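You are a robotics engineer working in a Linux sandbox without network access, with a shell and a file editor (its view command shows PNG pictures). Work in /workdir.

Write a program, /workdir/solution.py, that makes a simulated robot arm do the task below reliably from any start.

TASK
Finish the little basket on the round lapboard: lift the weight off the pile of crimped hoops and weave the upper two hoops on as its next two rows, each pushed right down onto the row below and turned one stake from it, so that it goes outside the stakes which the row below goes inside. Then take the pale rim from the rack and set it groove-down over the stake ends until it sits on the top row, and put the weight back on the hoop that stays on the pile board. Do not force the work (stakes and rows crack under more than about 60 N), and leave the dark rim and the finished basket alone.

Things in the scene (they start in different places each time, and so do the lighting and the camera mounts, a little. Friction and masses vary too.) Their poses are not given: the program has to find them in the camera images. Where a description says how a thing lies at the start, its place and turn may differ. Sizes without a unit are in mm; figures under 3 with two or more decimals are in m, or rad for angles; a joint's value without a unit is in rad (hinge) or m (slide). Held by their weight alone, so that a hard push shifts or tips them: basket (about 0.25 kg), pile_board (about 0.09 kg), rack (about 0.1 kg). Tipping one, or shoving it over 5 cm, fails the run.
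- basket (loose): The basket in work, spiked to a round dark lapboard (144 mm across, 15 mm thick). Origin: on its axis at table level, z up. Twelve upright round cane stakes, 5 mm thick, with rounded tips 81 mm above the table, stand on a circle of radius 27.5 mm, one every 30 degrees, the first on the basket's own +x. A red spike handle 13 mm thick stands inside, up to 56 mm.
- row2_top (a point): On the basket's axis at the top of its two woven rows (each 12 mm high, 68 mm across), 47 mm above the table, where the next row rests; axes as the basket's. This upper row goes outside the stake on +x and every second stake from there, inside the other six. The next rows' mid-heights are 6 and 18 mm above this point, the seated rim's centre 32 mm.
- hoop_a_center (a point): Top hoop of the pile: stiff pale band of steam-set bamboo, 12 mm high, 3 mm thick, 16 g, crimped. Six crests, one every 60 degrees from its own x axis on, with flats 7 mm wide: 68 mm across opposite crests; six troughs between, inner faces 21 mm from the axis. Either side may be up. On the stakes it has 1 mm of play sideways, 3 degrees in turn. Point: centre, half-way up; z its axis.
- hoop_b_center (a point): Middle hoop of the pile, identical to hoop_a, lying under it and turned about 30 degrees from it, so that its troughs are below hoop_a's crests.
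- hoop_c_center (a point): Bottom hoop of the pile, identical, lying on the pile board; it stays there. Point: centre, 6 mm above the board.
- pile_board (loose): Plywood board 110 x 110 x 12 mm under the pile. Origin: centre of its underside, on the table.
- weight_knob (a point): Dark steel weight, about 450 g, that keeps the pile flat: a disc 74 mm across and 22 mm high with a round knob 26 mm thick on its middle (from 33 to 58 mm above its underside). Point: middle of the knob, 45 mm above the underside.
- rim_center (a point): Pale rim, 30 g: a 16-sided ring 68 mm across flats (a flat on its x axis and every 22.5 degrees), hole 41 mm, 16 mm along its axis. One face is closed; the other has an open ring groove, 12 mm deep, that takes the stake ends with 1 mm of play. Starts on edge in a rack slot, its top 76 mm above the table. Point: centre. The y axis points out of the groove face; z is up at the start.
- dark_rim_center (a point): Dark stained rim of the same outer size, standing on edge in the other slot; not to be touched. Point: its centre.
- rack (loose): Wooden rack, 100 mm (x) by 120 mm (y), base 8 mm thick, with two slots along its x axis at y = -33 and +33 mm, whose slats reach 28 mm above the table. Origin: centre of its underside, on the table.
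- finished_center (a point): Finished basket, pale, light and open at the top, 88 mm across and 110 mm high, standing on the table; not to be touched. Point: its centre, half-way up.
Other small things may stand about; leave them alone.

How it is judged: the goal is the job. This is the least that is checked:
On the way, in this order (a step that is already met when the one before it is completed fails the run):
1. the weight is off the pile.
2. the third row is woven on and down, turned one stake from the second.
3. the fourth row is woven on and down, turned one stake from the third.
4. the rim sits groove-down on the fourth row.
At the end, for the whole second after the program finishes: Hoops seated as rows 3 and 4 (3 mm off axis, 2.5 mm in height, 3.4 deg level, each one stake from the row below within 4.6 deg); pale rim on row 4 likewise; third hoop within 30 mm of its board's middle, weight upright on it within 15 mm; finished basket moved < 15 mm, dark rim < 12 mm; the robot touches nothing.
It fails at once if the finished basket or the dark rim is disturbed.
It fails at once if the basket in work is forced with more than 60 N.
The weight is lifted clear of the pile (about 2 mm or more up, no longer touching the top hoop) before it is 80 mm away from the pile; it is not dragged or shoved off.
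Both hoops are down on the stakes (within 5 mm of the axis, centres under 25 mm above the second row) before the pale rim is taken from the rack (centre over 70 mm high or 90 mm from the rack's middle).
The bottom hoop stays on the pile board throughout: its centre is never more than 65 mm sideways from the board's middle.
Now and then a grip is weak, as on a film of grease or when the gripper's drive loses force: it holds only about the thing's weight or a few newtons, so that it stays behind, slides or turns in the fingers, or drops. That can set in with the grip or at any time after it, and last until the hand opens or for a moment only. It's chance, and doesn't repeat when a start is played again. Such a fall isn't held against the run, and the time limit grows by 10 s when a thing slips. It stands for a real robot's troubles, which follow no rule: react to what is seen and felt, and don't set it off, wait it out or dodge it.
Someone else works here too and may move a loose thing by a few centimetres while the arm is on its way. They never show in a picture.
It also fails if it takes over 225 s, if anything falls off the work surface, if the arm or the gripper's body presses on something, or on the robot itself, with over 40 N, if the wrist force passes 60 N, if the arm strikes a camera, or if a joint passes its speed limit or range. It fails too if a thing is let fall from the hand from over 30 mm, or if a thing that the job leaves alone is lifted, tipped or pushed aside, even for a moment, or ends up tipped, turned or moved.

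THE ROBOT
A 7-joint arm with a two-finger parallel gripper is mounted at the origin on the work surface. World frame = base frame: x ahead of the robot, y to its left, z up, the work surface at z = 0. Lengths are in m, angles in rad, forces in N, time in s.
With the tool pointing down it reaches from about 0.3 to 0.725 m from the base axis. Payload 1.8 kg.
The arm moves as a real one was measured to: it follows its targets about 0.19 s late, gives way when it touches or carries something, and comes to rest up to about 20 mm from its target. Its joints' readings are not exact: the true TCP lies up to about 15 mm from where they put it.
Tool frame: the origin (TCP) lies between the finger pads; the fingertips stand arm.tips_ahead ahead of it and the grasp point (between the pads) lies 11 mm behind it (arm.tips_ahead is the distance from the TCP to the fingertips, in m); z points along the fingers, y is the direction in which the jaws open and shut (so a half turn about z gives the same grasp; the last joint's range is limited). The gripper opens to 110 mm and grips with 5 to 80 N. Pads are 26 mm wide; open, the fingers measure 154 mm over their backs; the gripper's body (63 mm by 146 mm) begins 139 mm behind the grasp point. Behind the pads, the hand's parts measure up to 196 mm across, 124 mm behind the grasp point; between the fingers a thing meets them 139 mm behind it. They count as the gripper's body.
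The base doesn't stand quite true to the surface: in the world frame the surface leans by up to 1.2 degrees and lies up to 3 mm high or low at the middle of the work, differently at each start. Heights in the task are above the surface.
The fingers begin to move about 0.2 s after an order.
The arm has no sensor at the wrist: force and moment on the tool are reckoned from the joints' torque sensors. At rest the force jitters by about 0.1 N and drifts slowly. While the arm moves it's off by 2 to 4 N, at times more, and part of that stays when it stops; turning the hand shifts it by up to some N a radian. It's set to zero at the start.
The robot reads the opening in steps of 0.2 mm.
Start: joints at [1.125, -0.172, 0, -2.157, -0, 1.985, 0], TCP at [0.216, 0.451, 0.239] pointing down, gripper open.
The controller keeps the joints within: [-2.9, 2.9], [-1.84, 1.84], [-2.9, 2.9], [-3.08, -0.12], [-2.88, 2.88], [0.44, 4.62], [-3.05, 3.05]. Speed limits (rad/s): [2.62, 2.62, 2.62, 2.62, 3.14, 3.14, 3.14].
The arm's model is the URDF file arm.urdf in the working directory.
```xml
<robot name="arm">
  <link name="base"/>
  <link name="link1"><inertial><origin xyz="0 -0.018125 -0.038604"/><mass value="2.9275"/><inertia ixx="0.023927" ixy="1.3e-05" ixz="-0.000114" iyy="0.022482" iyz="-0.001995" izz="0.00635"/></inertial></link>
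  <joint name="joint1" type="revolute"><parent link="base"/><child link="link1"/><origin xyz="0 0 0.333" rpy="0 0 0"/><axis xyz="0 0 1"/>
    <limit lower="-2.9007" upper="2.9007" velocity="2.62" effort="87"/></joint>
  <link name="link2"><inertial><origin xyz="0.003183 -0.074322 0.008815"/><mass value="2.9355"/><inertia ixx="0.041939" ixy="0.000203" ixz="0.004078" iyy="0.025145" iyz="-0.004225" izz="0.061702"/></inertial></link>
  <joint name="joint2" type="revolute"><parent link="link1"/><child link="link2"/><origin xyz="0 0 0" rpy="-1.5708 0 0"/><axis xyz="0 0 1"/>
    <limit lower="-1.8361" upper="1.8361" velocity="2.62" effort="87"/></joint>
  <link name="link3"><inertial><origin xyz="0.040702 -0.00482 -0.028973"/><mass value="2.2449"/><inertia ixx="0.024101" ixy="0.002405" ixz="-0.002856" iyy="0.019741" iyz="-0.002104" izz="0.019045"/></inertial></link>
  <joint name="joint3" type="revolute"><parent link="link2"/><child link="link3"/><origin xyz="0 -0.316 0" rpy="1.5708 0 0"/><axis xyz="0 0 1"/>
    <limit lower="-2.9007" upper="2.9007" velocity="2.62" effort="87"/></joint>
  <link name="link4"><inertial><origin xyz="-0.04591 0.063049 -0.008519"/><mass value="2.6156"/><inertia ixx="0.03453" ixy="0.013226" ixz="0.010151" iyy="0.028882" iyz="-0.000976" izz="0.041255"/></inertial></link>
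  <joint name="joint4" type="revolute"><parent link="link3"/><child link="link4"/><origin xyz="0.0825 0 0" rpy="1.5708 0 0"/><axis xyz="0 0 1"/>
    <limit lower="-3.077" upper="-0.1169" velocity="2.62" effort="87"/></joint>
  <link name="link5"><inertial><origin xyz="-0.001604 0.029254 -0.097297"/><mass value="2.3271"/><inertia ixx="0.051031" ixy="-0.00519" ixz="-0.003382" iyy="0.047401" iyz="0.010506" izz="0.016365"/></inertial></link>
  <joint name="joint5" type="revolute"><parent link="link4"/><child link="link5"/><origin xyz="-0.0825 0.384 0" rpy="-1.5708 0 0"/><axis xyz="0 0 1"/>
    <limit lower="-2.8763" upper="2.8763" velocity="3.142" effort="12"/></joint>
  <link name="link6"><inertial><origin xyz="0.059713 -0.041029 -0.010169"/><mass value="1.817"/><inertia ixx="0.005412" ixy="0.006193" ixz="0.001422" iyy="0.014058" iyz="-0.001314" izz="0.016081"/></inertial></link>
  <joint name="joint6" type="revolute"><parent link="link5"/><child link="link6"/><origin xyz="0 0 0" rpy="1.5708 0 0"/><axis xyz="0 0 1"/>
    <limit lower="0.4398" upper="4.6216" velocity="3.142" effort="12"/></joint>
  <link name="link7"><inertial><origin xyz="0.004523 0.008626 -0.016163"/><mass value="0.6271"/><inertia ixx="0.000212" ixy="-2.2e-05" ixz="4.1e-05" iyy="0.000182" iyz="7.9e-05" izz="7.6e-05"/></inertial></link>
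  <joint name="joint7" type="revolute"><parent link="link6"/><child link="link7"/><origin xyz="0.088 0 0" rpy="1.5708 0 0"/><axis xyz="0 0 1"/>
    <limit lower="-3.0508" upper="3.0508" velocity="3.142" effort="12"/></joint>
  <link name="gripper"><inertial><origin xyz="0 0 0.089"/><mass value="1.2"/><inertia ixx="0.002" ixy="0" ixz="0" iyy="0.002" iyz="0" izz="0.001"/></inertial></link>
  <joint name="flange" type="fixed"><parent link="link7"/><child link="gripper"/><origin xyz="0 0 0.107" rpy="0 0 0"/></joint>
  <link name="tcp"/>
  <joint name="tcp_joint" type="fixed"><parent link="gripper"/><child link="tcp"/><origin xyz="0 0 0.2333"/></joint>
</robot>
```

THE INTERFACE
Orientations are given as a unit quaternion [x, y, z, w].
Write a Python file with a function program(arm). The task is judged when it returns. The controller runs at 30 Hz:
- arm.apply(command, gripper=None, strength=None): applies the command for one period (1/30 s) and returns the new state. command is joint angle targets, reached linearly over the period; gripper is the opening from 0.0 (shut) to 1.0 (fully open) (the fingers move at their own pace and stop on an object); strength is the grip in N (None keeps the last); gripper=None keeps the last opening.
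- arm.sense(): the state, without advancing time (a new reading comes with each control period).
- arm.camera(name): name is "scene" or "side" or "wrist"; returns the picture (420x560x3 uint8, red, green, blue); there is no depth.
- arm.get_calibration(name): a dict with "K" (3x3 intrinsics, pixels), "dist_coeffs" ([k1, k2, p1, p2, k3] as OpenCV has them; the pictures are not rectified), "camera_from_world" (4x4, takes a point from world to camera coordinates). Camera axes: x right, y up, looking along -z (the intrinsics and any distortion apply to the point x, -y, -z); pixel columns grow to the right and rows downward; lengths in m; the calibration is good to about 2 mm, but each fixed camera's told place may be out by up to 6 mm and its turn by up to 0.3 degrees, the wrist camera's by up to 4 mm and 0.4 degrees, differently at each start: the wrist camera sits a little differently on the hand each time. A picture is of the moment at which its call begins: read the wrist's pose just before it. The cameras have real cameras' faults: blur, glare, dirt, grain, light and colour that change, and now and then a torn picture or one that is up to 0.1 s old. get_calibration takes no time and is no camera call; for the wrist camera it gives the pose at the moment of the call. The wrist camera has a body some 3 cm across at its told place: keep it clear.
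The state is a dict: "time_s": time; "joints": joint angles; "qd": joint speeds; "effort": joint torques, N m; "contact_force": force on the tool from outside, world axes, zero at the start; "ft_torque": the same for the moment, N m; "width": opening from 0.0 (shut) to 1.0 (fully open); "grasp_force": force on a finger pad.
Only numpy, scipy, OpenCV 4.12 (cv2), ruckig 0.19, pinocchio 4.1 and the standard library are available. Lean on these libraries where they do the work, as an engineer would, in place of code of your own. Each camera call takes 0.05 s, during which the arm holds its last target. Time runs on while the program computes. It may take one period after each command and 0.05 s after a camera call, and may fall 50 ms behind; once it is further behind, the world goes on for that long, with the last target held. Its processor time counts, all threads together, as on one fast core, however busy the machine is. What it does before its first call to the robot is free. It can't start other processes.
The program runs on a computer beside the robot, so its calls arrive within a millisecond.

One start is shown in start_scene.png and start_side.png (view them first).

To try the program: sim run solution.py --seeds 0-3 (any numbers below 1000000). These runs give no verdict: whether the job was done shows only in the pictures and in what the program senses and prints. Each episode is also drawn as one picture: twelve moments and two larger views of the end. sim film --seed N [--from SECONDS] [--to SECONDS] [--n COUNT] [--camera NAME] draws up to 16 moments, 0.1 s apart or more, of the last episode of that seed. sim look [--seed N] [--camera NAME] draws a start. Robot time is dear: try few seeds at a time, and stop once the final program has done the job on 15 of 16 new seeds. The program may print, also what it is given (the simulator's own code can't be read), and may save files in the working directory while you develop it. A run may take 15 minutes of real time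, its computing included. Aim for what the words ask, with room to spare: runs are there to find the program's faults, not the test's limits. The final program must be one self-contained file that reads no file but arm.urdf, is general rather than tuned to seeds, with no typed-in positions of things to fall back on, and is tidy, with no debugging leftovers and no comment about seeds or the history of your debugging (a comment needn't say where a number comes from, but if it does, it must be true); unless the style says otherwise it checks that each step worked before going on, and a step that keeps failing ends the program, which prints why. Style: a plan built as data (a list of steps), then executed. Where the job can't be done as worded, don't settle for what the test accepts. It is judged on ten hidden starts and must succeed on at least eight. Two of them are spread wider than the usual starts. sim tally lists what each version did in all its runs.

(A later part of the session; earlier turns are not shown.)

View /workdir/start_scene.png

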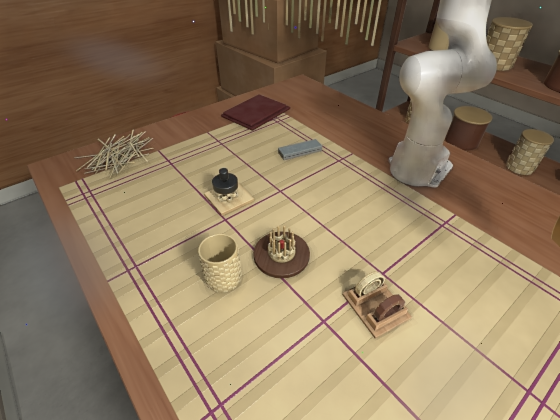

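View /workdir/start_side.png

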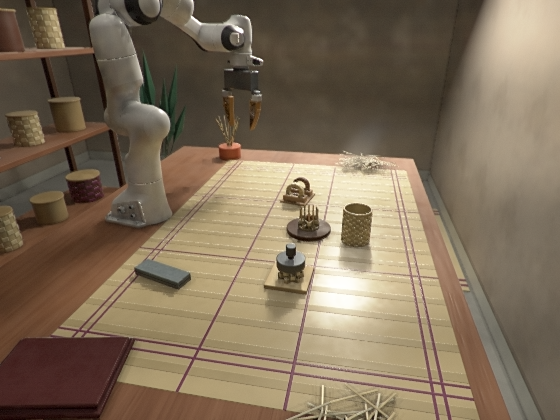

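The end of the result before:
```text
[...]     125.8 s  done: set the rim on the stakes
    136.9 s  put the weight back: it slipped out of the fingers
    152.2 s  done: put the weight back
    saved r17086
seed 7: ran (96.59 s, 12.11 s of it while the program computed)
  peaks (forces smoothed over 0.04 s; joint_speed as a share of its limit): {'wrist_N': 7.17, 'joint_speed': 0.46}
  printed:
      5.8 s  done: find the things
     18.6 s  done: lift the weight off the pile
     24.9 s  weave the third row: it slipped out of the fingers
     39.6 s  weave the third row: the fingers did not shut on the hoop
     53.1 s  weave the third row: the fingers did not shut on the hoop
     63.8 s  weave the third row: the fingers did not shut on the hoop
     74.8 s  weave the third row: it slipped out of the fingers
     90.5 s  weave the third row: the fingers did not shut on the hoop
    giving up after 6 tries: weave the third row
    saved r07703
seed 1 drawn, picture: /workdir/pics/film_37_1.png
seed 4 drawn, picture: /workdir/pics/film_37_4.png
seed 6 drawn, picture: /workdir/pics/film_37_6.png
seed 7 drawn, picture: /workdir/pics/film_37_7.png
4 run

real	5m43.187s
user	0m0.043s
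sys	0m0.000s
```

```bash
cd /workdir; wc -l src/*; cat src/10_head.py src/20_shapes.py src/30_vision.py
```

```bash
cd /workdir; cat src/40_survey.py src/50_robot.py
```

```bash
cd /workdir; head -c 29000 src/60_job.py
```

```bash
cd /workdir; tail -c +29001 src/60_job.py; cat dev/run.py dev/rec.py dev/inject.txt dev/v.py dev/viz.py dev/t9.py
```

```text
   97 src/10_head.py
  170 src/20_shapes.py
  273 src/30_vision.py
   93 src/40_survey.py
  305 src/50_robot.py
  720 src/60_job.py
 1658 total
"""Weave two hoops and a rim onto a basket, then put the weight back on the pile.

The fixed cameras tell roughly where things are.  The wrist camera measures them: a
drawing of each thing's known shape is fitted to the picture, with the colours of its
faces left free.  A part in the hand and the basket under it are fitted in the same
picture, so that the errors of the arm and of the camera mount cancel.  Heights are
confirmed by touch.  The job itself is the list PLAN at the end of the file.

Lengths are in m, except in the shapes, which are given in mm.
"""
from collections import deque, namedtuple
from copy import copy
from functools import lru_cache

import cv2
import numpy as np
import pinocchio as pin
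import ruckig
from scipy import ndimage, optimize, sparse

cv2.setNumThreads(1)

RATE = 30
MM = 1e-3
DEG = np.pi / 180
UP = np.array([0.0, 0.0, 1.0])

STAKE_TIPS = 0.081          # heights above the table
RACKED_RIM = 0.042


class StepFailed(Exception):
    """A step did not work this time; it may be tried again."""


# --------------------------------------------------------------------------- poses

def turn(axis, angle):
    return pin.exp3(np.asarray(axis, float) * angle)


def pose(position=(0, 0, 0), rotation=np.eye(3)):
    T = np.eye(4)
    T[:3, :3], T[:3, 3] = rotation, position
    return T


def upright(position, yaw=0.0):
    return pose(position, turn(UP, yaw))


def turned(T, yaw):
    """T turned about its own z axis."""
    return T @ upright((0, 0, 0), yaw)


def tool_down(position, yaw):
    return pose(position, turn(UP, yaw) @ np.diag([1.0, -1.0, -1.0]))


def nudged(T, step):
    """T shifted by step[:3] and turned about its own origin by step[3:], in world axes."""
    return pose(T[:3, 3] + step[:3], pin.exp3(np.asarray(step[3:], float)) @ T[:3, :3])


def shifted(T, shift):
    return pose(T[:3, 3] + shift, T[:3, :3])


def difference(A, B):
    """The step for which nudged(A, step) is B."""
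    return np.r_[B[:3, 3] - A[:3, 3], pin.log3(B[:3, :3] @ A[:3, :3].T)]


def carry(T, points):
    return points @ T[:3, :3].T + T[:3, 3]


def yaw_of(T):
    return np.arctan2(T[1, 0], T[0, 0])


def tilt_of(T):
    return np.arccos(np.clip(T[2, 2], -1, 1))


def wrap(angle, period):
    return (angle + period / 2) % period - period / 2


def apart(a, b):
    return float(np.hypot(a[0] - b[0], a[1] - b[1]))


def heading(angle):
    return np.array([np.cos(angle), np.sin(angle), 0.0])


# --------------------------------------------------------------------------- shapes

# Usual colours, by the first word of a paint's name.  They only guide the coarse search.
COLOURS = {"mat": (205, 192, 145), "lapboard": (105, 75, 65), "base": (150, 140, 105),
           "row": (220, 212, 175), "lower": (170, 160, 125), "woven": (165, 140, 95),
           "stake": (225, 200, 145), "tip": (235, 210, 155), "handle": (200, 75, 80),
           "disc": (55, 60, 68), "knob": (55, 60, 68), "board": (210, 185, 140),
           "rack": (195, 155, 120), "slat": (205, 160, 120), "dark": (115, 75, 65),
           "rim": (220, 212, 170), "closed": (215, 205, 160), "lip": (220, 210, 165),
           "groove": (100, 90, 65), "basket": (215, 198, 145)}


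class Shape:
    """Flat four-cornered faces.  Faces of one `paint` share a colour that depends on
    their normal; faces of a higher `layer` are drawn over those of a lower one."""

    def __init__(self):
        self.quads, self.normals = np.zeros((0, 4, 3)), np.zeros((0, 3))
        self.paints, self.layers = [], np.zeros(0)

    def add(self, quads, paint, layer):
        normals = np.cross(quads[:, 2] - quads[:, 0], quads[:, 3] - quads[:, 1])
        self.normals = np.r_[self.normals, normals / np.linalg.norm(normals, axis=1)[:, None]]
        self.quads = np.r_[self.quads, quads * MM]
        self.paints += [paint] * len(quads)
        self.layers = np.r_[self.layers, np.full(len(quads), layer)]

    def band(self, a, za, b, zb, paint, layer):
        """The strip between outline a at height za and outline b at height zb."""
        a, b = np.c_[a, np.full(len(a), za)], np.c_[b, np.full(len(b), zb)]
        self.add(np.stack([a, np.roll(a, -1, 0), np.roll(b, -1, 0), b], 1), paint, layer)

    def prism(self, outline, z0, z1, paint, hole=None, top=None):
        self.band(outline, z0, outline, z1, paint + " side", z1)
        if hole is None:
            hole = np.tile(outline.mean(0), (len(outline), 1))
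        else:
            self.band(hole, z1, hole, z0, paint + " inside", z1)
        self.band(outline, z1, hole, z1, (top or paint) + " top", z1 + 0.1)

    def corners(self, T):
        return carry(T, self.quads.reshape(-1, 3))

    def colours(self):
        shades = {"side": 0.75, "inside": 0.6}
        return np.array([np.multiply(COLOURS[words[0]], shades.get(words[-1], 1.0))
                         for words in map(str.split, self.paints)])

    def include(self, other, T, layer, prefix=""):
        self.add(carry(T, other.quads) / MM, "", layer)
        self.paints[-len(other.quads):] = [prefix + paint for paint in other.paints]


def circle(radius, corners=32, centre=(0, 0)):
    """A polygon with a flat on +x and the area of the circle."""
    angles = (np.arange(corners) + 0.5) * 2 * np.pi / corners
    radius *= np.sqrt(2 * np.pi / corners / np.sin(2 * np.pi / corners))
    return centre + radius * np.c_[np.cos(angles), np.sin(angles)]


def rectangle(x0, x1, y0, y1):
    return np.array([[x0, y0], [x1, y0], [x1, y1], [x0, y1]], float)


def add_hoop(shape, z0, yaw, paint):
    def outline(crest, crest_half, trough, trough_half):
        return np.vstack([np.array([[r, -half], [r, half]]) @ turn(UP, yaw + k * 30 * DEG)[:2, :2].T
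                          for k in range(12)
                          for r, half in [(trough, trough_half) if k % 2 else (crest, crest_half)]])
    shape.prism(outline(34, 4.6, 24, 1.7), z0, z0 + 12, paint, hole=outline(31, 2.7, 21, 3.3))


@lru_cache(None)
def hoop_shape(count=1):
    """A pile of hoops; the origin is the centre of the top one, a crest on +x."""
    shape = Shape()
    for k in range(count):
        add_hoop(shape, -6 - 12 * k, 30 * DEG * k, "lower row" if k else "row")
    return shape


@lru_cache(None)
def rim_shape(grooved=True):
    """The origin is the centre; the groove opens towards -z."""
    shape = Shape()
    outer, groove_out, groove_in, hole = (circle(r * 1.0065, 16) for r in (34, 31, 24, 20.5))
    shape.band(outer, -8, outer, 8, "rim side", 0)
    shape.band(hole, 8, hole, -8, "rim inside", 0)
    shape.band(outer, 8, hole, 8, "closed top", 0.1)
    if grooved:
        shape.band(groove_out, -8, outer, -8, "lip top", 0.1)
        shape.band(groove_in, -8, groove_out, -8, "groove top", 0.1)
        shape.band(hole, -8, groove_in, -8, "lip top", 0.1)
    else:
        shape.band(hole, -8, outer, -8, "closed other top", 0.1)
    return shape


@lru_cache(None)
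def basket_shape(rows, rim=False):
    """The origin is on the axis at the height of the stake tips; row 2 has a crest on +x."""
    shape = Shape()
    shape.prism(circle(72, 48), -81, -66, "lapboard")
    shape.prism(circle(34), -66, -58, "base")
    levels = [-58 + 12 * k for k in range(rows + 1)]
    for k, z in enumerate(levels[:-1]):
        add_hoop(shape, z, 30 * DEG * (k + 1), "row" if k == rows - 1 else "lower row")
    for z0, z1 in zip(levels, levels[1:] + [-1.5]):
        for k in range(0 if rim and z1 > -10 else 12):
            stake = circle(2.5, 6, 27.5 * heading(k * 30 * DEG)[:2])
            shape.band(stake, z0, stake, z1, "stake side" if z1 > -10 else "woven stake top", z1)
            if z1 > -10:
                tip = circle(0.1, 6, stake.mean(0))
                shape.band(stake, z1, tip, 0, "tip top", 0)
    ball = [(circle(6.5 * np.cos(a), 8), -31.5 + 6.5 * np.sin(a)) for a in np.array([-45, 0, 45, 89]) * DEG]
    for low, high in zip(ball, ball[1:]):
        shape.band(*low, *high, "handle", -33)
    if rim:
        shape.include(rim_shape(), pose((0, 0, -2 * MM)), 0)
        shape.layers[-len(rim_shape().layers):] += 1 + rim_shape().layers
    return shape


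@lru_cache(None)
def weight_shape():
    """The origin is the middle of the knob.  The disc's rounded edges make it look smaller."""
    shape = Shape()
    shape.prism(circle(36.2), -45, -23, "disc")
    shape.prism(circle(8, 8), -23, -12, "knob")
    shape.prism(circle(13, 16), -12, 13, "knob")
    return shape


@lru_cache(None)
def board_shape():
    """The origin is the middle of the top."""
    shape = Shape()
    shape.prism(rectangle(-55, 55, -55, 55), -12, 0, "board")
    return shape


@lru_cache(None)
def finished_shape():
    """The origin is half-way up."""
    shape = Shape()
    foot, belly, lip, mouth = (circle(r, 20) for r in (37, 44, 44, 39))
    shape.band(mouth, 55, mouth, -15, "basket inside", 0)
    shape.band(foot, -55, belly, -15, "basket side", 1)
    shape.band(belly, -15, lip, 55, "basket side", 1)
    shape.band(lip, 55, mouth, 55, "lip top", 2)
    return shape


@lru_cache(None)
def rack_shape(pale=True):
    """The rack and its rims.  The origin is midway between the rims' centres; the pale one is on +y."""
    shape = Shape()
    shape.prism(rectangle(-50, 50, -60, 60), -42, -34, "rack")
    for y, name in ((33, ""), (-33, "dark ")):
        slats = Shape()
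        for side in (-1, 1):
            slats.prism(rectangle(41 * side - 3, 41 * side + 3, y - 9, y + 9), -34, -14, "slat")
            for x in range(-44, 44, 22):
                slats.prism(rectangle(x, x + 22, y + 13 * side - 4, y + 13 * side + 4), -34, -14, "slat")
        shape.include(slats, np.eye(4), 0)
        if pale or y < 0:
            shape.include(rim_shape(False), pose((0, y * MM, 0), turn((1, 0, 0), np.pi / 2)), 0, name)
    return shape


# --------------------------------------------------------------------------- pictures

class View:
    """An undistorted picture and the pose of its camera (x right, y down, z ahead)."""

    def __init__(self, image, K, camera, blur):
        self.image, self.K, self.camera, self.blur = image, K, camera, blur
        self.clear = np.ones(image.shape[:2], np.uint8)

    def project(self, points):
        local = (points - self.camera[:3, 3]) @ self.camera[:3, :3]
        return local[..., :2] / np.maximum(local[..., 2:], 0.01) * np.diag(self.K)[:2] + self.K[:2, 2]

    def on_level(self, pixel, height):
        """The point at this height that is seen at this pixel."""
        ray = self.camera[:3, :3] @ np.linalg.solve(self.K, np.r_[pixel, 1.0])
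        return self.camera[:3, 3] + ray * (height - self.camera[2, 3]) / ray[2]

    def outline(self, points, margin):
        """The part of the picture that the hull of these points covers."""
        mask = np.zeros_like(self.clear)
        hull = cv2.convexHull(self.project(points).round().astype(np.int32))
        cv2.fillConvexPoly(mask, hull, 1)
        return cv2.polylines(mask, [hull], True, 1, 2 * margin)

    def without(self, points):
        """A copy in which the hull of these points is left out."""
        view = copy(self)
        view.clear = self.clear & (1 - self.outline(points, 2))
        return view

    def shows(self, point, border=20):
        column, row = self.project(point)
        return border < column < self.clear.shape[1] - border and border < row < self.clear.shape[0] - border

    def sample(self, points):
        pixels = self.project(points).astype(np.float32)
        return cv2.remap(self.image, pixels, None, cv2.INTER_LINEAR, borderMode=cv2.BORDER_REPLICATE)


# A shape at an expected pose, with the standard deviations of that pose (as for `nudged`).
Body = namedtuple("Body", "shape pose doubt", defaults=[np.zeros(6)])
Fit = namedtuple("Fit", "poses misfit")


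def doubt(side, height, tilt, yaw):
    return np.array([side * MM, side * MM, height * MM, tilt * DEG, tilt * DEG, yaw * DEG])


class Matcher:
    """Compares drawings of bodies (the later over the earlier) with one part of a view."""

    FINE = 3            # drawn pixels per picture pixel, each way
    PATCH = 25          # picture pixels that count as one independent measurement
    # Paints whose colour may change around the shape's axis, and in how many waves.
    SHADOWED = {"row top": 2, "lapboard top": 2, "closed top": 2, "tip top": 1, "board top": 1}

    def __init__(self, view, bodies, margin=5, blur=0.0, focus=None):
        self.view, self.bodies = view, bodies
        region = np.zeros_like(view.clear)
        for body in focus or bodies:
            region |= view.outline(body.shape.corners(body.pose), margin)
        region &= view.clear
        if region.sum() < 300:
            raise StepFailed("the thing to be measured is out of sight")
        x, y, w, h = cv2.boundingRect(region)
        self.corner, self.size = np.array([x, y]), (w, h)
        self.inside = np.flatnonzero(region[y:y + h, x:x + w])
        self.mask = region[y:y + h, x:x + w, None].astype(np.float32)
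        self.extra_blur, self.shade = blur, 5.0 + 2 * blur
        self.cover = self.smooth(self.mask, self.shade) + 1e-6
        self.picture = self.detail(view.image[y:y + h, x:x + w], blur)
        self.table = self.paint_table()

    def paint_table(self):
        """One row per face (the first is the background), one column per free colour."""
        columns = []
        for index, body in enumerate(self.bodies):
            paints = np.array(body.shape.paints)
            normals, middles = body.shape.normals, body.shape.quads.mean(1)
            around = np.arctan2(middles[:, 1], middles[:, 0])
            for paint in sorted(set(body.shape.paints)):
                chosen = (paints == paint).astype(np.float32)
                terms = [chosen]
                if not paint.endswith("top"):
                    terms += [chosen * n for n in normals.T if np.ptp(n[chosen > 0]) > 0.5]
                for order in range(1, self.SHADOWED.get(paint, 0) + 1):
                    terms += [chosen * np.cos(order * around), chosen * np.sin(order * around)]
                columns += [(index, term) for term in terms]
        starts = np.cumsum([1] + [len(body.shape.quads) for body in self.bodies])
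        table = np.zeros((starts[-1], len(columns)), np.float32)
        for column, (index, term) in enumerate(columns):
            table[starts[index]:starts[index + 1], column] = term
        return table

    @staticmethod
    def smooth(image, sigma):
        if sigma <= 0:
            return image
        if sigma > 3:
            box = int(sigma * 1.22) * 2 + 1
            for _ in range(2):
                image = cv2.blur(image, (box, box), borderType=cv2.BORDER_CONSTANT).reshape(image.shape)
            return image
        return cv2.GaussianBlur(image, (int(2.5 * sigma + 0.5) * 2 + 1,) * 2, sigma).reshape(image.shape)

    def detail(self, image, blur):
        """The region's pixels without the slow changes that light and shadow make."""
        image = self.smooth(image, blur)
        image = image - self.smooth(image * self.mask, self.shade) / self.cover
        return image.reshape(-1, image.shape[2])[self.inside]

    def draw(self, poses):
        """The share that each face has in each pixel, as a sparse matrix."""
        (w, h), n = self.size, self.FINE
        faces = np.zeros((h * n, w * n), np.uint16)
        first = 1
        for body, T in zip(self.bodies, poses):
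            shape = body.shape
            eye = (self.view.camera[:3, 3] - T[:3, 3]) @ T[:3, :3]
            rays = shape.quads.mean(1) - eye
            seen = np.flatnonzero((rays * shape.normals).sum(1) < 0)
            seen = seen[np.lexsort((-(rays[seen] ** 2).sum(1), shape.layers[seen]))]
            pixels = (self.view.project(carry(T, shape.quads[seen])) - self.corner + 0.5) * n - 0.5
            for face, corners in zip((seen + first).tolist(), (pixels * 16).round().astype(np.int32)):
                cv2.fillConvexPoly(faces, corners, face, cv2.LINE_8, 4)
            first += len(shape.quads)
        faces = faces.reshape(h, n, w, n).transpose(0, 2, 1, 3).ravel()
        return sparse.csr_matrix((np.full(faces.size, 1 / n ** 2, np.float32), faces,
                                  np.arange(0, faces.size + 1, n * n)), (w * h, first))

    def paint(self, shares, table):
        return (shares @ table).reshape(self.size[1], self.size[0], -1)

    def shadows(self, shares):
        """Patterns on the ground beside the bodies: a halo, and its shifts both ways."""
        ground = self.paint(shares, np.eye(shares.shape[1], 1, dtype=np.float32))
        halo = self.smooth(1 - ground, 4.0)[..., 0]
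        return ground * np.dstack([halo, *(8 * slope for slope in np.gradient(halo))])

    def render(self, shares):
        """One pattern per free colour."""
        image = np.dstack([self.paint(shares, self.table), self.shadows(shares)])
        return self.detail(image, np.hypot(self.view.blur, self.extra_blur))

    @staticmethod
    def regress(basis, values, weights):
        weighted = basis * weights[:, None]
        gram = (weighted.T @ basis).astype(float) + 0.02 * np.eye(basis.shape[1])
        return np.linalg.solve(gram, weighted.T @ values).astype(np.float32)

    def explained(self, poses):
        basis = self.render(self.draw(poses))
        return basis @ self.regress(basis, self.picture, np.ones(len(basis), np.float32))

    def misfit(self, poses):
        """The share of the picture's detail that the drawing cannot explain."""
        return float(((self.picture - self.explained(poses)) ** 2).sum() / (self.picture ** 2).sum())

    def refine(self, poses, rounds=5):
        """Robust Gauss-Newton on the poses; the colours are solved for in each round."""
        poses = list(poses)
        free = [(index, axis) for index, body in enumerate(self.bodies)
                for axis in range(6) if body.doubt[axis] > 0]
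        prior = np.array([self.bodies[index].doubt[axis] for index, axis in free]) ** -2.0
        weights, slopes = np.ones(len(self.picture), np.float32), None
        for _ in range(rounds):
            shares = self.draw(poses)
            basis = self.render(shares)
            for _ in range(2):
                colours = self.regress(basis, self.picture, weights)
                rest = self.picture - basis @ colours
                spread = (rest.T * weights) @ rest / weights.sum() + 0.5 * np.eye(3)
                whiten = np.linalg.cholesky(np.linalg.inv(spread)).astype(np.float32)
                weights = 1 / (1 + ((rest @ whiten) ** 2).sum(1) / 12)
            if slopes is None:
                slopes = self.slopes(poses, free, colours)
            J = (slopes @ whiten).transpose(1, 0, 2).reshape(len(rest), -1)
            J = (J - basis @ self.regress(basis, J, weights)).reshape(len(rest), len(free), 3)
            J = (J * np.sqrt(weights)[:, None, None]).transpose(1, 0, 2).reshape(len(free), -1).astype(float)
            error = (rest @ whiten * np.sqrt(weights)[:, None]).ravel()
            off = np.array([difference(self.bodies[index].pose, poses[index])[axis] for index, axis in free])
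            steps = np.zeros((len(poses), 6))
            steps[tuple(zip(*free))] = 1.25 * np.linalg.solve(J @ J.T / self.PATCH + np.diag(prior),
                                                              J @ error / self.PATCH - prior * off)
            poses = [nudged(T, step) for T, step in zip(poses, steps)]
            size = np.abs(steps * [1, 1, 0.3, 0.02, 0.02, 0.03]).max()
            if size < 0.04 * MM:
                break
            if size > 0.8 * MM:
                slopes = None
        return Fit(poses, float((rest ** 2).sum() / (self.picture ** 2).sum()))

    def slopes(self, poses, free, colours):
        """How the drawing changes with each free coordinate."""
        face_colours, slopes = self.table @ colours[:-3], []
        for index, axis in free:
            size, ends = (0.4 * MM, 0.4 * MM, 1.2 * MM, 1.2 * DEG, 1.2 * DEG, 0.8 * DEG)[axis], []
            for end in (size, -size):
                shares = self.draw(poses[:index] + [nudged(poses[index], np.eye(6)[axis] * end)] + poses[index + 1:])
                ends.append(self.paint(shares, face_colours) + self.shadows(shares) @ colours[-3:])
            change = (ends[0] - ends[1]) / np.float32(2 * size)
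            slopes.append(self.detail(change, np.hypot(self.view.blur, self.extra_blur)))
        return np.array(slopes)


def fit(view, bodies, focus=None):
    """Fit bodies that are already within some millimetres of their true poses."""
    rough = Matcher(view, bodies, 6, 1.5, focus).refine([body.pose for body in bodies], 3)
    return Matcher(view, bodies, 5, 0.0, focus).refine(rough.poses)


def tone(colours):
    """Brightness and two hues, such that shadows hardly change the hues."""
    mix = np.array([[0.3, 3, 0], [0.6, -3, -1.8], [0.1, 0, 1.8]], np.float32)
    return np.log(np.maximum(colours, 0).astype(np.float32) + 20) @ mix


def search(view, shape, poses, reach, blur=1.0, ground="mat"):
    """Slide a drawing of the shape in its usual colours over the picture, up to `reach`
    sideways from each pose.  Returns (correlation, pose) for each, the best first."""
    bodies = [Body(shape, T) for T in poses]
    matcher = Matcher(View(view.image, view.K, view.camera, view.blur), bodies[:1], 4, blur, bodies)
    distance = (poses[0][:3, 3] - view.camera[:3, 3]) @ view.camera[:3, 2]
    pad = int(reach / distance * view.K[1, 1]) + 1
    (x, y), (w, h) = matcher.corner, matcher.size
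    image, clear = (cv2.copyMakeBorder(a, *[pad] * 4, cv2.BORDER_CONSTANT)[y:y + h + 2 * pad, x:x + w + 2 * pad]
                    for a in (view.image, view.clear.astype(np.float32)))
    clear, mask = clear[..., None], matcher.mask[..., 0]
    fine, coarse = (matcher.smooth(tone(image) * clear, s) / (matcher.smooth(clear, s) + 1e-6)
                    for s in (blur, matcher.shade))
    image = np.tanh((fine - coarse) / 0.08) * clear
    energy = cv2.matchTemplate((image ** 2).sum(2), mask, cv2.TM_CCORR) + 0.05 * mask.sum()
    colours = np.vstack([COLOURS[ground], shape.colours()]).astype(np.float32)
    found = []
    for T in poses:
        shares = matcher.draw([T])
        drawing = matcher.paint(shares, colours) * (1 - 0.8 * matcher.shadows(shares)[..., :1])
        drawing = tone(matcher.smooth(drawing, view.blur))
        template = np.zeros((h * w, 3), np.float32)
        template[matcher.inside] = np.tanh(matcher.detail(drawing, blur) / 0.08)
        score = cv2.matchTemplate(image, template.reshape(h, w, 3), cv2.TM_CCORR)
        _, best, _, place = cv2.minMaxLoc(score / np.sqrt(energy * (template ** 2).sum()))
        spot = view.on_level(view.project(T[:3, 3]) + place - pad, T[2, 3])
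        found.append((best, pose(spot, T[:3, :3])))
    return sorted(found, key=lambda item: -item[0])


def locate(view, shape, tries, reach, sigma, ground="mat", least=0.2):
    """Search about the given poses, and fit the likeliest finds.  Returns the best pose."""
    finds = search(view, shape, tries, reach, ground=ground)
    rivals = []
    for match, T in finds:
        if match > max(finds[0][0] - 0.08, least) and all(apart(T[:3, 3], U[:3, 3]) > 0.008 for _, U in rivals):
            rivals.append(search(view, shape, [T], 0.008, ground=ground)[0])
    if not rivals:
        raise StepFailed(f"nothing that looks right near {tries[0][:2, 3].round(2)}")
    fits = [(match, fit(view, [Body(shape, T, sigma)])) for match, T in rivals[:3]]
    print('   locate', view.index, shape.key[:2], [(round(m, 2), round(f.misfit, 2), P(f.poses[0]).round(1).tolist()) for m, f in fits], file=LOG)  #DEV
    return max(fits, key=lambda item: item[0] - item[1].misfit)[1].poses[0]


def painted_out(view, bodies):
    """A copy of the view with the detail of these bodies taken out, so that what is new stands out."""
    view = copy(view)
    view.image = view.image.copy()
    for body in bodies:
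        matcher = Matcher(view, [body])
        (x, y), width = matcher.corner, matcher.size[0]
        view.image[y + matcher.inside // width, x + matcher.inside % width] -= matcher.explained([body.pose])
    return view
```

```text

# --------------------------------------------------------------------------- survey

class Survey:
    """Maps of the arm's working area, made from the views of the fixed cameras."""

    CELL = 0.004

    def __init__(self, views):
        self.views = views
        self.x, self.y = np.meshgrid(np.arange(0.16, 0.92, self.CELL), np.arange(-0.56, 0.56, self.CELL))
        radius = np.hypot(self.x, self.y)
        self.in_reach = (radius > 0.3) & (radius < 0.9) & (self.x > 0.24) & (np.abs(self.y) < 0.5)
        self.mats = []
        for view in views:
            small = cv2.resize(self.flatten(view, 0.0), None, fx=0.5, fy=0.5, interpolation=cv2.INTER_AREA)
            mat = cv2.medianBlur(small.astype(np.uint8), 41)
            self.mats.append(cv2.resize(mat, self.x.shape[::-1]).astype(np.float32))
        self.bare = self.room()

    def flatten(self, view, height):
        return view.sample(np.dstack([self.x, self.y, np.full_like(self.x, height)]))

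    def tints(self, height):
        """For each camera: how much darker, redder and bluer than the mat each cell looks."""
        for view, mat in zip(self.views, self.mats):
            red, green, blue = np.log((self.flatten(view, height) + 8) / (mat + 8)).transpose(2, 0, 1)
            yield -green, red - green, blue - red

    def ring_mean(self, values, inner, outer):
        steps = np.arange(-int(outer / self.CELL), int(outer / self.CELL) + 1) * self.CELL
        radius = np.hypot(*np.meshgrid(steps, steps))
        ring = ((radius >= inner) & (radius <= outer)).astype(np.float32)
        return cv2.filter2D(values.astype(np.float32), -1, ring / ring.sum())

    def best_match(self, name, shape, height, yaws, score, taken):
        """Of the peaks of a score map, the one at which both cameras see the shape best."""
        score = np.where(self.in_reach, score, 0)
        for T in taken:
            score[np.hypot(self.x - T[0, 3], self.y - T[1, 3]) < 0.1] = 0
        matches = []
        for _ in range(4):
            cell = np.unravel_index(score.argmax(), score.shape)
            spot = (self.x[cell], self.y[cell], height)
            score[np.hypot(self.x - spot[0], self.y - spot[1]) < 0.07] = 0
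            try:
                match, T = search(self.views[0], shape, [upright(spot, yaw) for yaw in yaws], 0.05, 0.9)[0]
                match += search(self.views[1], shape, [T], 0.02, 0.9)[0][0]
            except StepFailed:
                continue
            if all(apart(T[:3, 3], other[:3, 3]) > 0.1 for other in taken):
                matches.append((match, T))
        if not matches:
            raise StepFailed(f"the fixed cameras do not show the {name}")
        return max(matches, key=lambda match: match[0])[1]

    def find_all(self):
        """The poses of the weight on its pile, the basket, the rack and the finished basket."""
        def ramp(values, low, high):
            return np.clip((values - low) / (high - low), 0, 1)

        def in_both(maps, radius):
            return np.sqrt(np.prod([np.maximum(self.ring_mean(m, 0, radius), 0) + 0.002 for m in maps], 0))

        steel = [ramp(dark, 0.2, 0.8) * ramp(blue, 0.05, 0.3) for dark, _, blue in self.tints(0.065)]
        weight = self.best_match("weight", weight_shape(), 0.093, [0], in_both(steel, 0.032), [])
        brown = sum(ramp(dark, 0.2, 0.6) * ramp(red, 0.03, 0.15) for dark, red, _ in self.tints(0.015))
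        basket = self.best_match("basket", basket_shape(2), STAKE_TIPS, [0],
                                 self.ring_mean(brown, 0.03, 0.068), [weight])
        wood = [ramp(red, 0.04, 0.15) * ramp(-blue, -0.15, 0.0) for _, red, blue in self.tints(0.02)]
        rack = self.best_match("rack", rack_shape(), RACKED_RIM, np.arange(0, 360, 15) * DEG,
                               in_both(wood, 0.055), [weight, basket])
        finished = self.best_match("finished basket", finished_shape(), 0.055, [0],
                                   in_both(self.roughness(0.055), 0.04), [weight, basket, rack])
        return weight, basket, rack, finished

    def roughness(self, height):
        """For each camera: fine detail, leaving out the mat's purple lines."""
        for view, (dark, red, blue) in zip(self.views, self.tints(height)):
            purple = cv2.dilate(((red > 0.06) & (red + blue > 0.08)).astype(np.uint8), np.ones((3, 3)))
            yield np.minimum(np.abs(dark - cv2.GaussianBlur(dark, (0, 0), 1.5)), 0.15) * (1 - purple)

    def room(self):
        """Each cell's distance from the nearest place that does not look like bare mat."""
        dark, red, blue = next(self.tints(0.005))
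        odd = ((np.hypot(red, blue) > 0.12) | (dark > 0.6)).astype(np.uint8)
        odd = cv2.morphologyEx(odd, cv2.MORPH_OPEN, np.ones((5, 5)), borderValue=0)
        return ndimage.distance_transform_edt(1 - odd) * self.CELL

    def room_at(self, point):
        row, column = (round((point[k] - start) / self.CELL) for k, start in ((1, self.y[0, 0]), (0, self.x[0, 0])))
        return self.bare[row, column] if 0 <= row < self.x.shape[0] and 0 <= column < self.x.shape[1] else 0.0


# --------------------------------------------------------------------------- the arm

class Kinematics:
    REST = np.array([0.0, 0.2, 0.0, -2.1, 0.0, 2.3, 0.0])

    def __init__(self):
        self.model = pin.buildModelFromUrdf("arm.urdf")
        self.data = self.model.createData()
        self.frame, self.flange = self.model.getFrameId("tcp"), self.model.getFrameId("flange")
        self.low = self.model.lowerPositionLimit + 0.1
        self.high = self.model.upperPositionLimit - 0.1

    def tool(self, q):
        pin.framesForwardKinematics(self.model, self.data, q)
        return self.data.oMf[self.frame].homogeneous

    def jacobian(self, q, frame):
        return pin.computeFrameJacobian(self.model, self.data, q, frame, pin.LOCAL_WORLD_ALIGNED)

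    def inertia(self, q):
        upper = np.triu(pin.crba(self.model, self.data, q))
        return upper + np.triu(upper, 1).T + np.diag([0.1] * 4 + [0.04] * 3)

    def solve(self, goal, q, relax=0.0):
        """Joints near q that put the tool at the goal, or None.  `relax` is the share by
        which the elbow's spare freedom is moved back towards the middle."""
        spare = relax * (self.REST - q) * [0, 0, 1, 0, 0, 0, 0]
        for _ in range(25):
            error, J = difference(self.tool(q), goal), self.jacobian(q, self.frame)
            if np.abs(error).max() < 1e-5 and not spare.any():
                return q if np.all((q > self.low) & (q < self.high)) else None
            step = spare + J.T @ np.linalg.solve(J @ J.T + 1e-6 * np.eye(6), error - J @ spare)
            q, spare = q + step * min(1.0, 0.3 / (np.abs(step).max() + 1e-12)), 0 * spare
        return None


class Servo:
    """Cancels the joints' friction and the errors of gravity compensation.

    The arm behaves as springs and dampers, in the joints and at the flange, behind a delay.
    The torque that these put out but that does not move the arm is watched while a joint
    turns, and is added to later targets.
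    """

    JOINT_SPRING = np.diag([40.0, 30, 50, 25, 35, 25, 10])
    JOINT_DAMPER = np.diag([5.3, 6.6, 5.9, 5.5, 2.9, 2.3, 1.1])
    FLANGE_SPRING = np.diag([400.0, 400, 400, 15, 15, 15])
    FLANGE_DAMPER = np.diag([35.0, 35, 35, 1.9, 1.9, 1.9])
    FRICTION = np.array([1.0, 1.15, 0.8, 0.97, 0.8, 0.72, 0.54])

    def __init__(self, kinematics, q):
        self.kinematics = kinematics
        self.bias, self.friction = np.zeros(7), self.FRICTION.copy()
        self.load = 0.0
        self.restart(q, q, q)

    def restart(self, wanted, sent, q):
        self.wanted, self.sent, self.measured = (deque([x] * 9, 9) for x in (wanted, sent, q))

    def command(self, wanted, q, learn=True, drive=True):
        self.wanted.append(wanted)
        self.measured.append(q)
        J = self.kinematics.jacobian(q, self.kinematics.flange)
        spring = self.JOINT_SPRING + J.T @ self.FLANGE_SPRING @ J
        known = self.kinematics.jacobian(q, self.kinematics.frame)[2] * self.load
        error = (self.wanted[-8] + self.wanted[-9]) / 2 - q
        if learn:
            speed = (q - self.measured[-3]) * RATE / 2
            acceleration = (q - 2 * self.measured[-2] + self.measured[-3]) * RATE ** 2
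            spent = (spring @ (0.8 * self.sent[-4] + 0.2 * self.sent[-5] - self.measured[-2]) - known
                     - (self.JOINT_DAMPER + J.T @ self.FLANGE_DAMPER @ J) @ speed
                     - self.kinematics.inertia(q) @ acceleration)
            moving, trust = np.abs(speed) > 0.001, 1 / (1 + (np.abs(speed).max() / 0.15) ** 2)
            surprise = trust * moving * (spent - self.bias - self.friction * np.sign(speed))
            self.bias += 0.11 * surprise + 0.01 * self.FRICTION * np.clip(error / 4e-4, -1, 1) * ~moving
            self.friction = np.clip(self.friction + 0.04 * surprise * np.sign(speed),
                                    0.6 * self.FRICTION, 1.5 * self.FRICTION)
        direction = np.clip((self.wanted[-3] - self.wanted[-4]) * RATE / 0.0028 + error / 4e-4, -1, 1)
        target = wanted + np.linalg.solve(spring, self.bias + known + drive * self.friction * direction)
        self.sent.append(np.clip(target, self.kinematics.low - 0.07, self.kinematics.high + 0.07))
        return self.sent[-1]


class Slipped(StepFailed):
    """The fingers have shut on nothing where they held something."""


def to_coordinates(T):
    """Position, the lean of the tool from straight down, and its turn about itself."""
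    axis = np.cross(-UP, T[:3, 2])
    lean = axis / np.sinc(np.arccos(np.clip(-T[2, 2], -1, 1)) / np.pi)
    upright_axes = pin.exp3(-lean) @ T[:3, :3]
    radial = np.arctan2(T[1, 3], T[0, 3])
    return np.r_[T[:3, 3], lean[:2], radial + wrap(yaw_of(upright_axes) - radial, 2 * np.pi)]


def from_coordinates(c):
    return nudged(tool_down(c[:3], c[5]), [0, 0, 0, c[3], c[4], 0])


def progress(step, speed):
    """A jerk-limited run from 0 to 1 for a step in coordinates, one value per period."""
    length = max(np.linalg.norm(step[:3]), 0.2 * abs(step[5]), 0.35 * np.linalg.norm(step[3:5]), 1e-4)
    wish, trajectory = ruckig.InputParameter(1), ruckig.Trajectory(1)
    wish.current_position, wish.target_position = [0.0], [length]
    wish.max_velocity, wish.max_acceleration, wish.max_jerk = [speed], [0.9], [4.0]
    ruckig.Ruckig(1).calculate(wish, trajectory)
    ticks = int(trajectory.duration * RATE) + 1
    return np.array([trajectory.at_time(min(k / RATE, trajectory.duration))[0][0]
                     for k in range(1, ticks + 1)]) / length


class Robot:
    OPENING = 0.110
    PAD = 0.013             # half the width of a finger

    def __init__(self, arm, kinematics):
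        self.arm, self.kinematics = arm, kinematics
        self.state = arm.sense()
        self.wanted = np.array(self.state["joints"])
        self.servo = Servo(kinematics, self.wanted)
        self.opening, self.strength = self.OPENING, 20.0
        self.held_width = None      # the opening on the thing in the hand
        self.last_held = None       # the tool's pose when the fingers last had that opening
        self.mount = np.linalg.inv(self.tool) @ self.told_camera("wrist")

    @property
    def tool(self):
        return self.kinematics.tool(np.array(self.state["joints"]))

    @property
    def aim(self):
        return self.kinematics.tool(self.wanted)

    @property
    def width(self):
        return self.state["width"] * self.OPENING

    @property
    def force(self):
        return np.array(self.state["contact_force"])

    def tick(self, wanted=None, **mode):
        self.wanted = self.wanted if wanted is None else wanted
        before = self.state
        command = self.servo.command(self.wanted, np.array(before["joints"]), **mode)
        self.state = self.arm.apply(command, self.opening / self.OPENING, self.strength)
        if self.state["time_s"] - before["time_s"] > 2.5 / RATE:
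            self.servo.restart(self.wanted, command, np.array(self.state["joints"]))
        if self.held_width is not None and self.width > self.held_width - 10 * MM:
            self.last_held = self.tool
        elif self.held_width is not None and self.width < 8 * MM:
            self.held_width, self.servo.load = None, 0.0
            raise Slipped("it slipped out of the fingers")

    def wait(self, seconds, **mode):
        for _ in range(round(seconds * RATE)):
            self.tick(**mode)

    def plan_path(self, goals, speed=0.3, start=None):
        """Joints for straight runs through the goals, with rounded corners, or None."""
        q = self.wanted if start is None else start
        corners = [to_coordinates(T) for T in [self.kinematics.tool(q), *goals]]
        path = corners[0][None]
        overlap = 0
        for step in np.diff(corners, axis=0):
            run = progress(step, speed)
            overlap = min(overlap, len(run) // 2)
            path = np.r_[path, np.tile(path[-1], (len(run) - overlap, 1))]
            path[-len(run):] += run[:, None] * step
            overlap = min(len(run) // 2, 9)
        joints = []
        for before, now in zip(path, path[1:]):
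            q = self.kinematics.solve(from_coordinates(now), q, min(0.1, 6 * np.linalg.norm(now[:2] - before[:2])))
            if q is None:
                return None
            joints.append(q)
        fastest = np.abs(np.diff(joints, axis=0)).max(initial=0) * RATE
        if fastest > 1.7:
            return self.plan_path(goals, speed * 0.7, start) if speed > 0.08 else None
        return joints

    def has_reach(self, goals):
        """Whether the arm can run through the goals and end well within its joints' ranges."""
        joints = self.plan_path(goals)
        return joints is not None and np.all((joints[-1] > self.kinematics.low + 0.1)
                                             & (joints[-1] < self.kinematics.high - 0.1))

    def move(self, *goals, speed=0.3, within=2 * MM):
        joints = self.plan_path(goals, speed)
        if joints is None:
            raise StepFailed(f"cannot reach {goals[-1][:3, 3].round(3)}")
        for q in joints:
            self.tick(q)
            if np.linalg.norm(self.force) > 25:
                self.relax()
                raise StepFailed("the hand met something on its way")
        self.wait(0.2)
        for _ in range(RATE):
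            off = difference(self.tool, self.aim) * [1, 1, 1, 0.08, 0.08, 0.08]
            if np.linalg.norm(off) < within and np.abs(self.state["qd"]).max() < 0.02:
                break
            self.tick()

    def push(self, shift, limit, speed=0.03):
        """Run in a straight line, giving way to contact.  True if it ended early because
        the force against the motion grew by `limit`."""
        start, length = self.aim, np.linalg.norm(shift)
        along, recent, base = shift / length, deque(maxlen=2), None
        run = progress(np.r_[shift, 0, 0, 0], speed)
        for k, share in enumerate(np.r_[run, np.ones(8)]):
            q = self.kinematics.solve(shifted(start, share * shift), self.wanted)
            if q is None:
                raise StepFailed("the arm is at the end of its reach")
            self.tick(q, learn=False)
            recent.append(-self.force @ along)
            base = np.mean(recent) if base is None or k < 8 else base
            if min(recent) - base > limit:
                return True
        return False

    def relax(self, lift=0.0):
        """Stop pushing: take the place where the arm is as the target."""
        q = np.array(self.state["joints"])
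        lifted = self.kinematics.solve(shifted(self.tool, lift * UP), q)
        goal, start = q if lifted is None else lifted, self.wanted
        for share in np.linspace(0.2, 1, 5):
            self.tick(start + share * (goal - start), learn=False, drive=False)

    def set_fingers(self, opening, strength=None):
        """Move the fingers and wait until they have stopped."""
        self.opening, self.strength = opening, strength or self.strength
        self.held_width, widths = None, deque(maxlen=4)
        for k in range(3 * RATE):
            self.tick(learn=False, drive=False)
            widths.append(self.width)
            if k > 9 and np.ptp(widths) < 0.3 * MM:
                break

    # ---- cameras

    def told_camera(self, name):
        told = np.array(self.arm.get_calibration(name)["camera_from_world"])
        return np.linalg.inv(told) @ np.diag([1.0, -1.0, -1.0, 1.0])

    def look(self, name="wrist"):
        """The median of three pictures, taken with the arm at rest."""
        self.wait(0.1, learn=False, drive=False)
        frames = [self.arm.camera(name) for _ in range(3)]
        self.state = self.arm.sense()
        self.servo.restart(self.wanted, self.servo.sent[-1], np.array(self.state["joints"]))
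        calibration = self.arm.get_calibration(name)
        K = np.array(calibration["K"], float)
        a, b, c = frames
        image = np.maximum(np.minimum(a, b), np.minimum(np.maximum(a, b), c))
        maps = cv2.initUndistortRectifyMap(K, np.array(calibration["dist_coeffs"], float), None, K,
                                           image.shape[1::-1], cv2.CV_16SC2)
        image = cv2.remap(image, *maps, cv2.INTER_LINEAR, borderMode=cv2.BORDER_REPLICATE).astype(np.float32)
        if name != "wrist":
            return View(image, K, self.told_camera(name), 0.7)
        view = View(image, K, self.tool @ self.mount, 1.4)
        for part in self.hand_parts():
            view = view.without(carry(self.tool, part))
        return view

    def hand_parts(self):
        """Corners of the fingers and of the gripper's body, in the tool frame."""
        tip = self.arm.tips_ahead
        profile = [(0, tip), (0.002, tip), (0.014, -0.03), (0.026, -0.08), (0.05, -0.135), (0, -0.135)]
        for side in (-1, 1):
            yield np.array([(x, side * (self.width / 2 + back), z)
                            for back, z in profile for x in (-self.PAD, self.PAD)])
        yield np.array([(x, y, -0.16) for x in (0.033, 0) for y in (-0.12, 0.12)])

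    def find_mount(self, view):
        """Correct the wrist camera's told place so that the fingers' edges fall where seen.
        False if the edges are not clear enough."""
        tip, told, half = self.arm.tips_ahead, self.mount, self.width / 2 + 0.4 * MM
        edges = [([-0.01, y, tip], [0.008, y, tip], 12) for y in (-half, half)]
        edges += [([-self.PAD, y, tip - 0.004], [-self.PAD, y, -0.08], 24) for y in (-half, half)]
        points = np.vstack([np.linspace(a, b, n) for a, b, n in edges])
        along = np.vstack([np.tile(np.subtract(b, a) * 0.01, (n, 1)) for a, b, n in edges])
        image, step = cv2.GaussianBlur(view.image, (0, 0), 0.8), np.zeros(3)

        def pixels(step, points=points):
            return View(image, view.K, shifted(told, step), 0).project(points)

        normals = (pixels(step, points + along) - pixels(step))[:, ::-1] * [1, -1]
        normals /= np.linalg.norm(normals, axis=1)[:, None]
        for reach in (9, 2.5):
            offsets = np.arange(-reach, reach, 0.1)
            lines = pixels(step)[:, None] + offsets[:, None] * normals[:, None]
            a, b = (cv2.remap(image, (lines + s * normals[:, None]).astype(np.float32), None, cv2.INTER_CUBIC)
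                    for s in (-0.7, 0.7))
            seen = lines[np.arange(len(lines)), np.linalg.norm(a - b, axis=2).argmax(1)]
            step = optimize.least_squares(
                lambda s: np.r_[((pixels(s) - seen) * normals).sum(1) / 0.7, s / (3 * MM)],
                step, loss="soft_l1" if reach > 3 else "cauchy", x_scale=MM).x
        agree = np.abs(((pixels(step) - seen) * normals).sum(1)) < 0.9
        if agree.mean() < 0.6 or np.abs(step).max() > 8 * MM:
            return False
        self.mount = shifted(told, np.clip(step, -3.5 * MM, 3.5 * MM))
        return True
```

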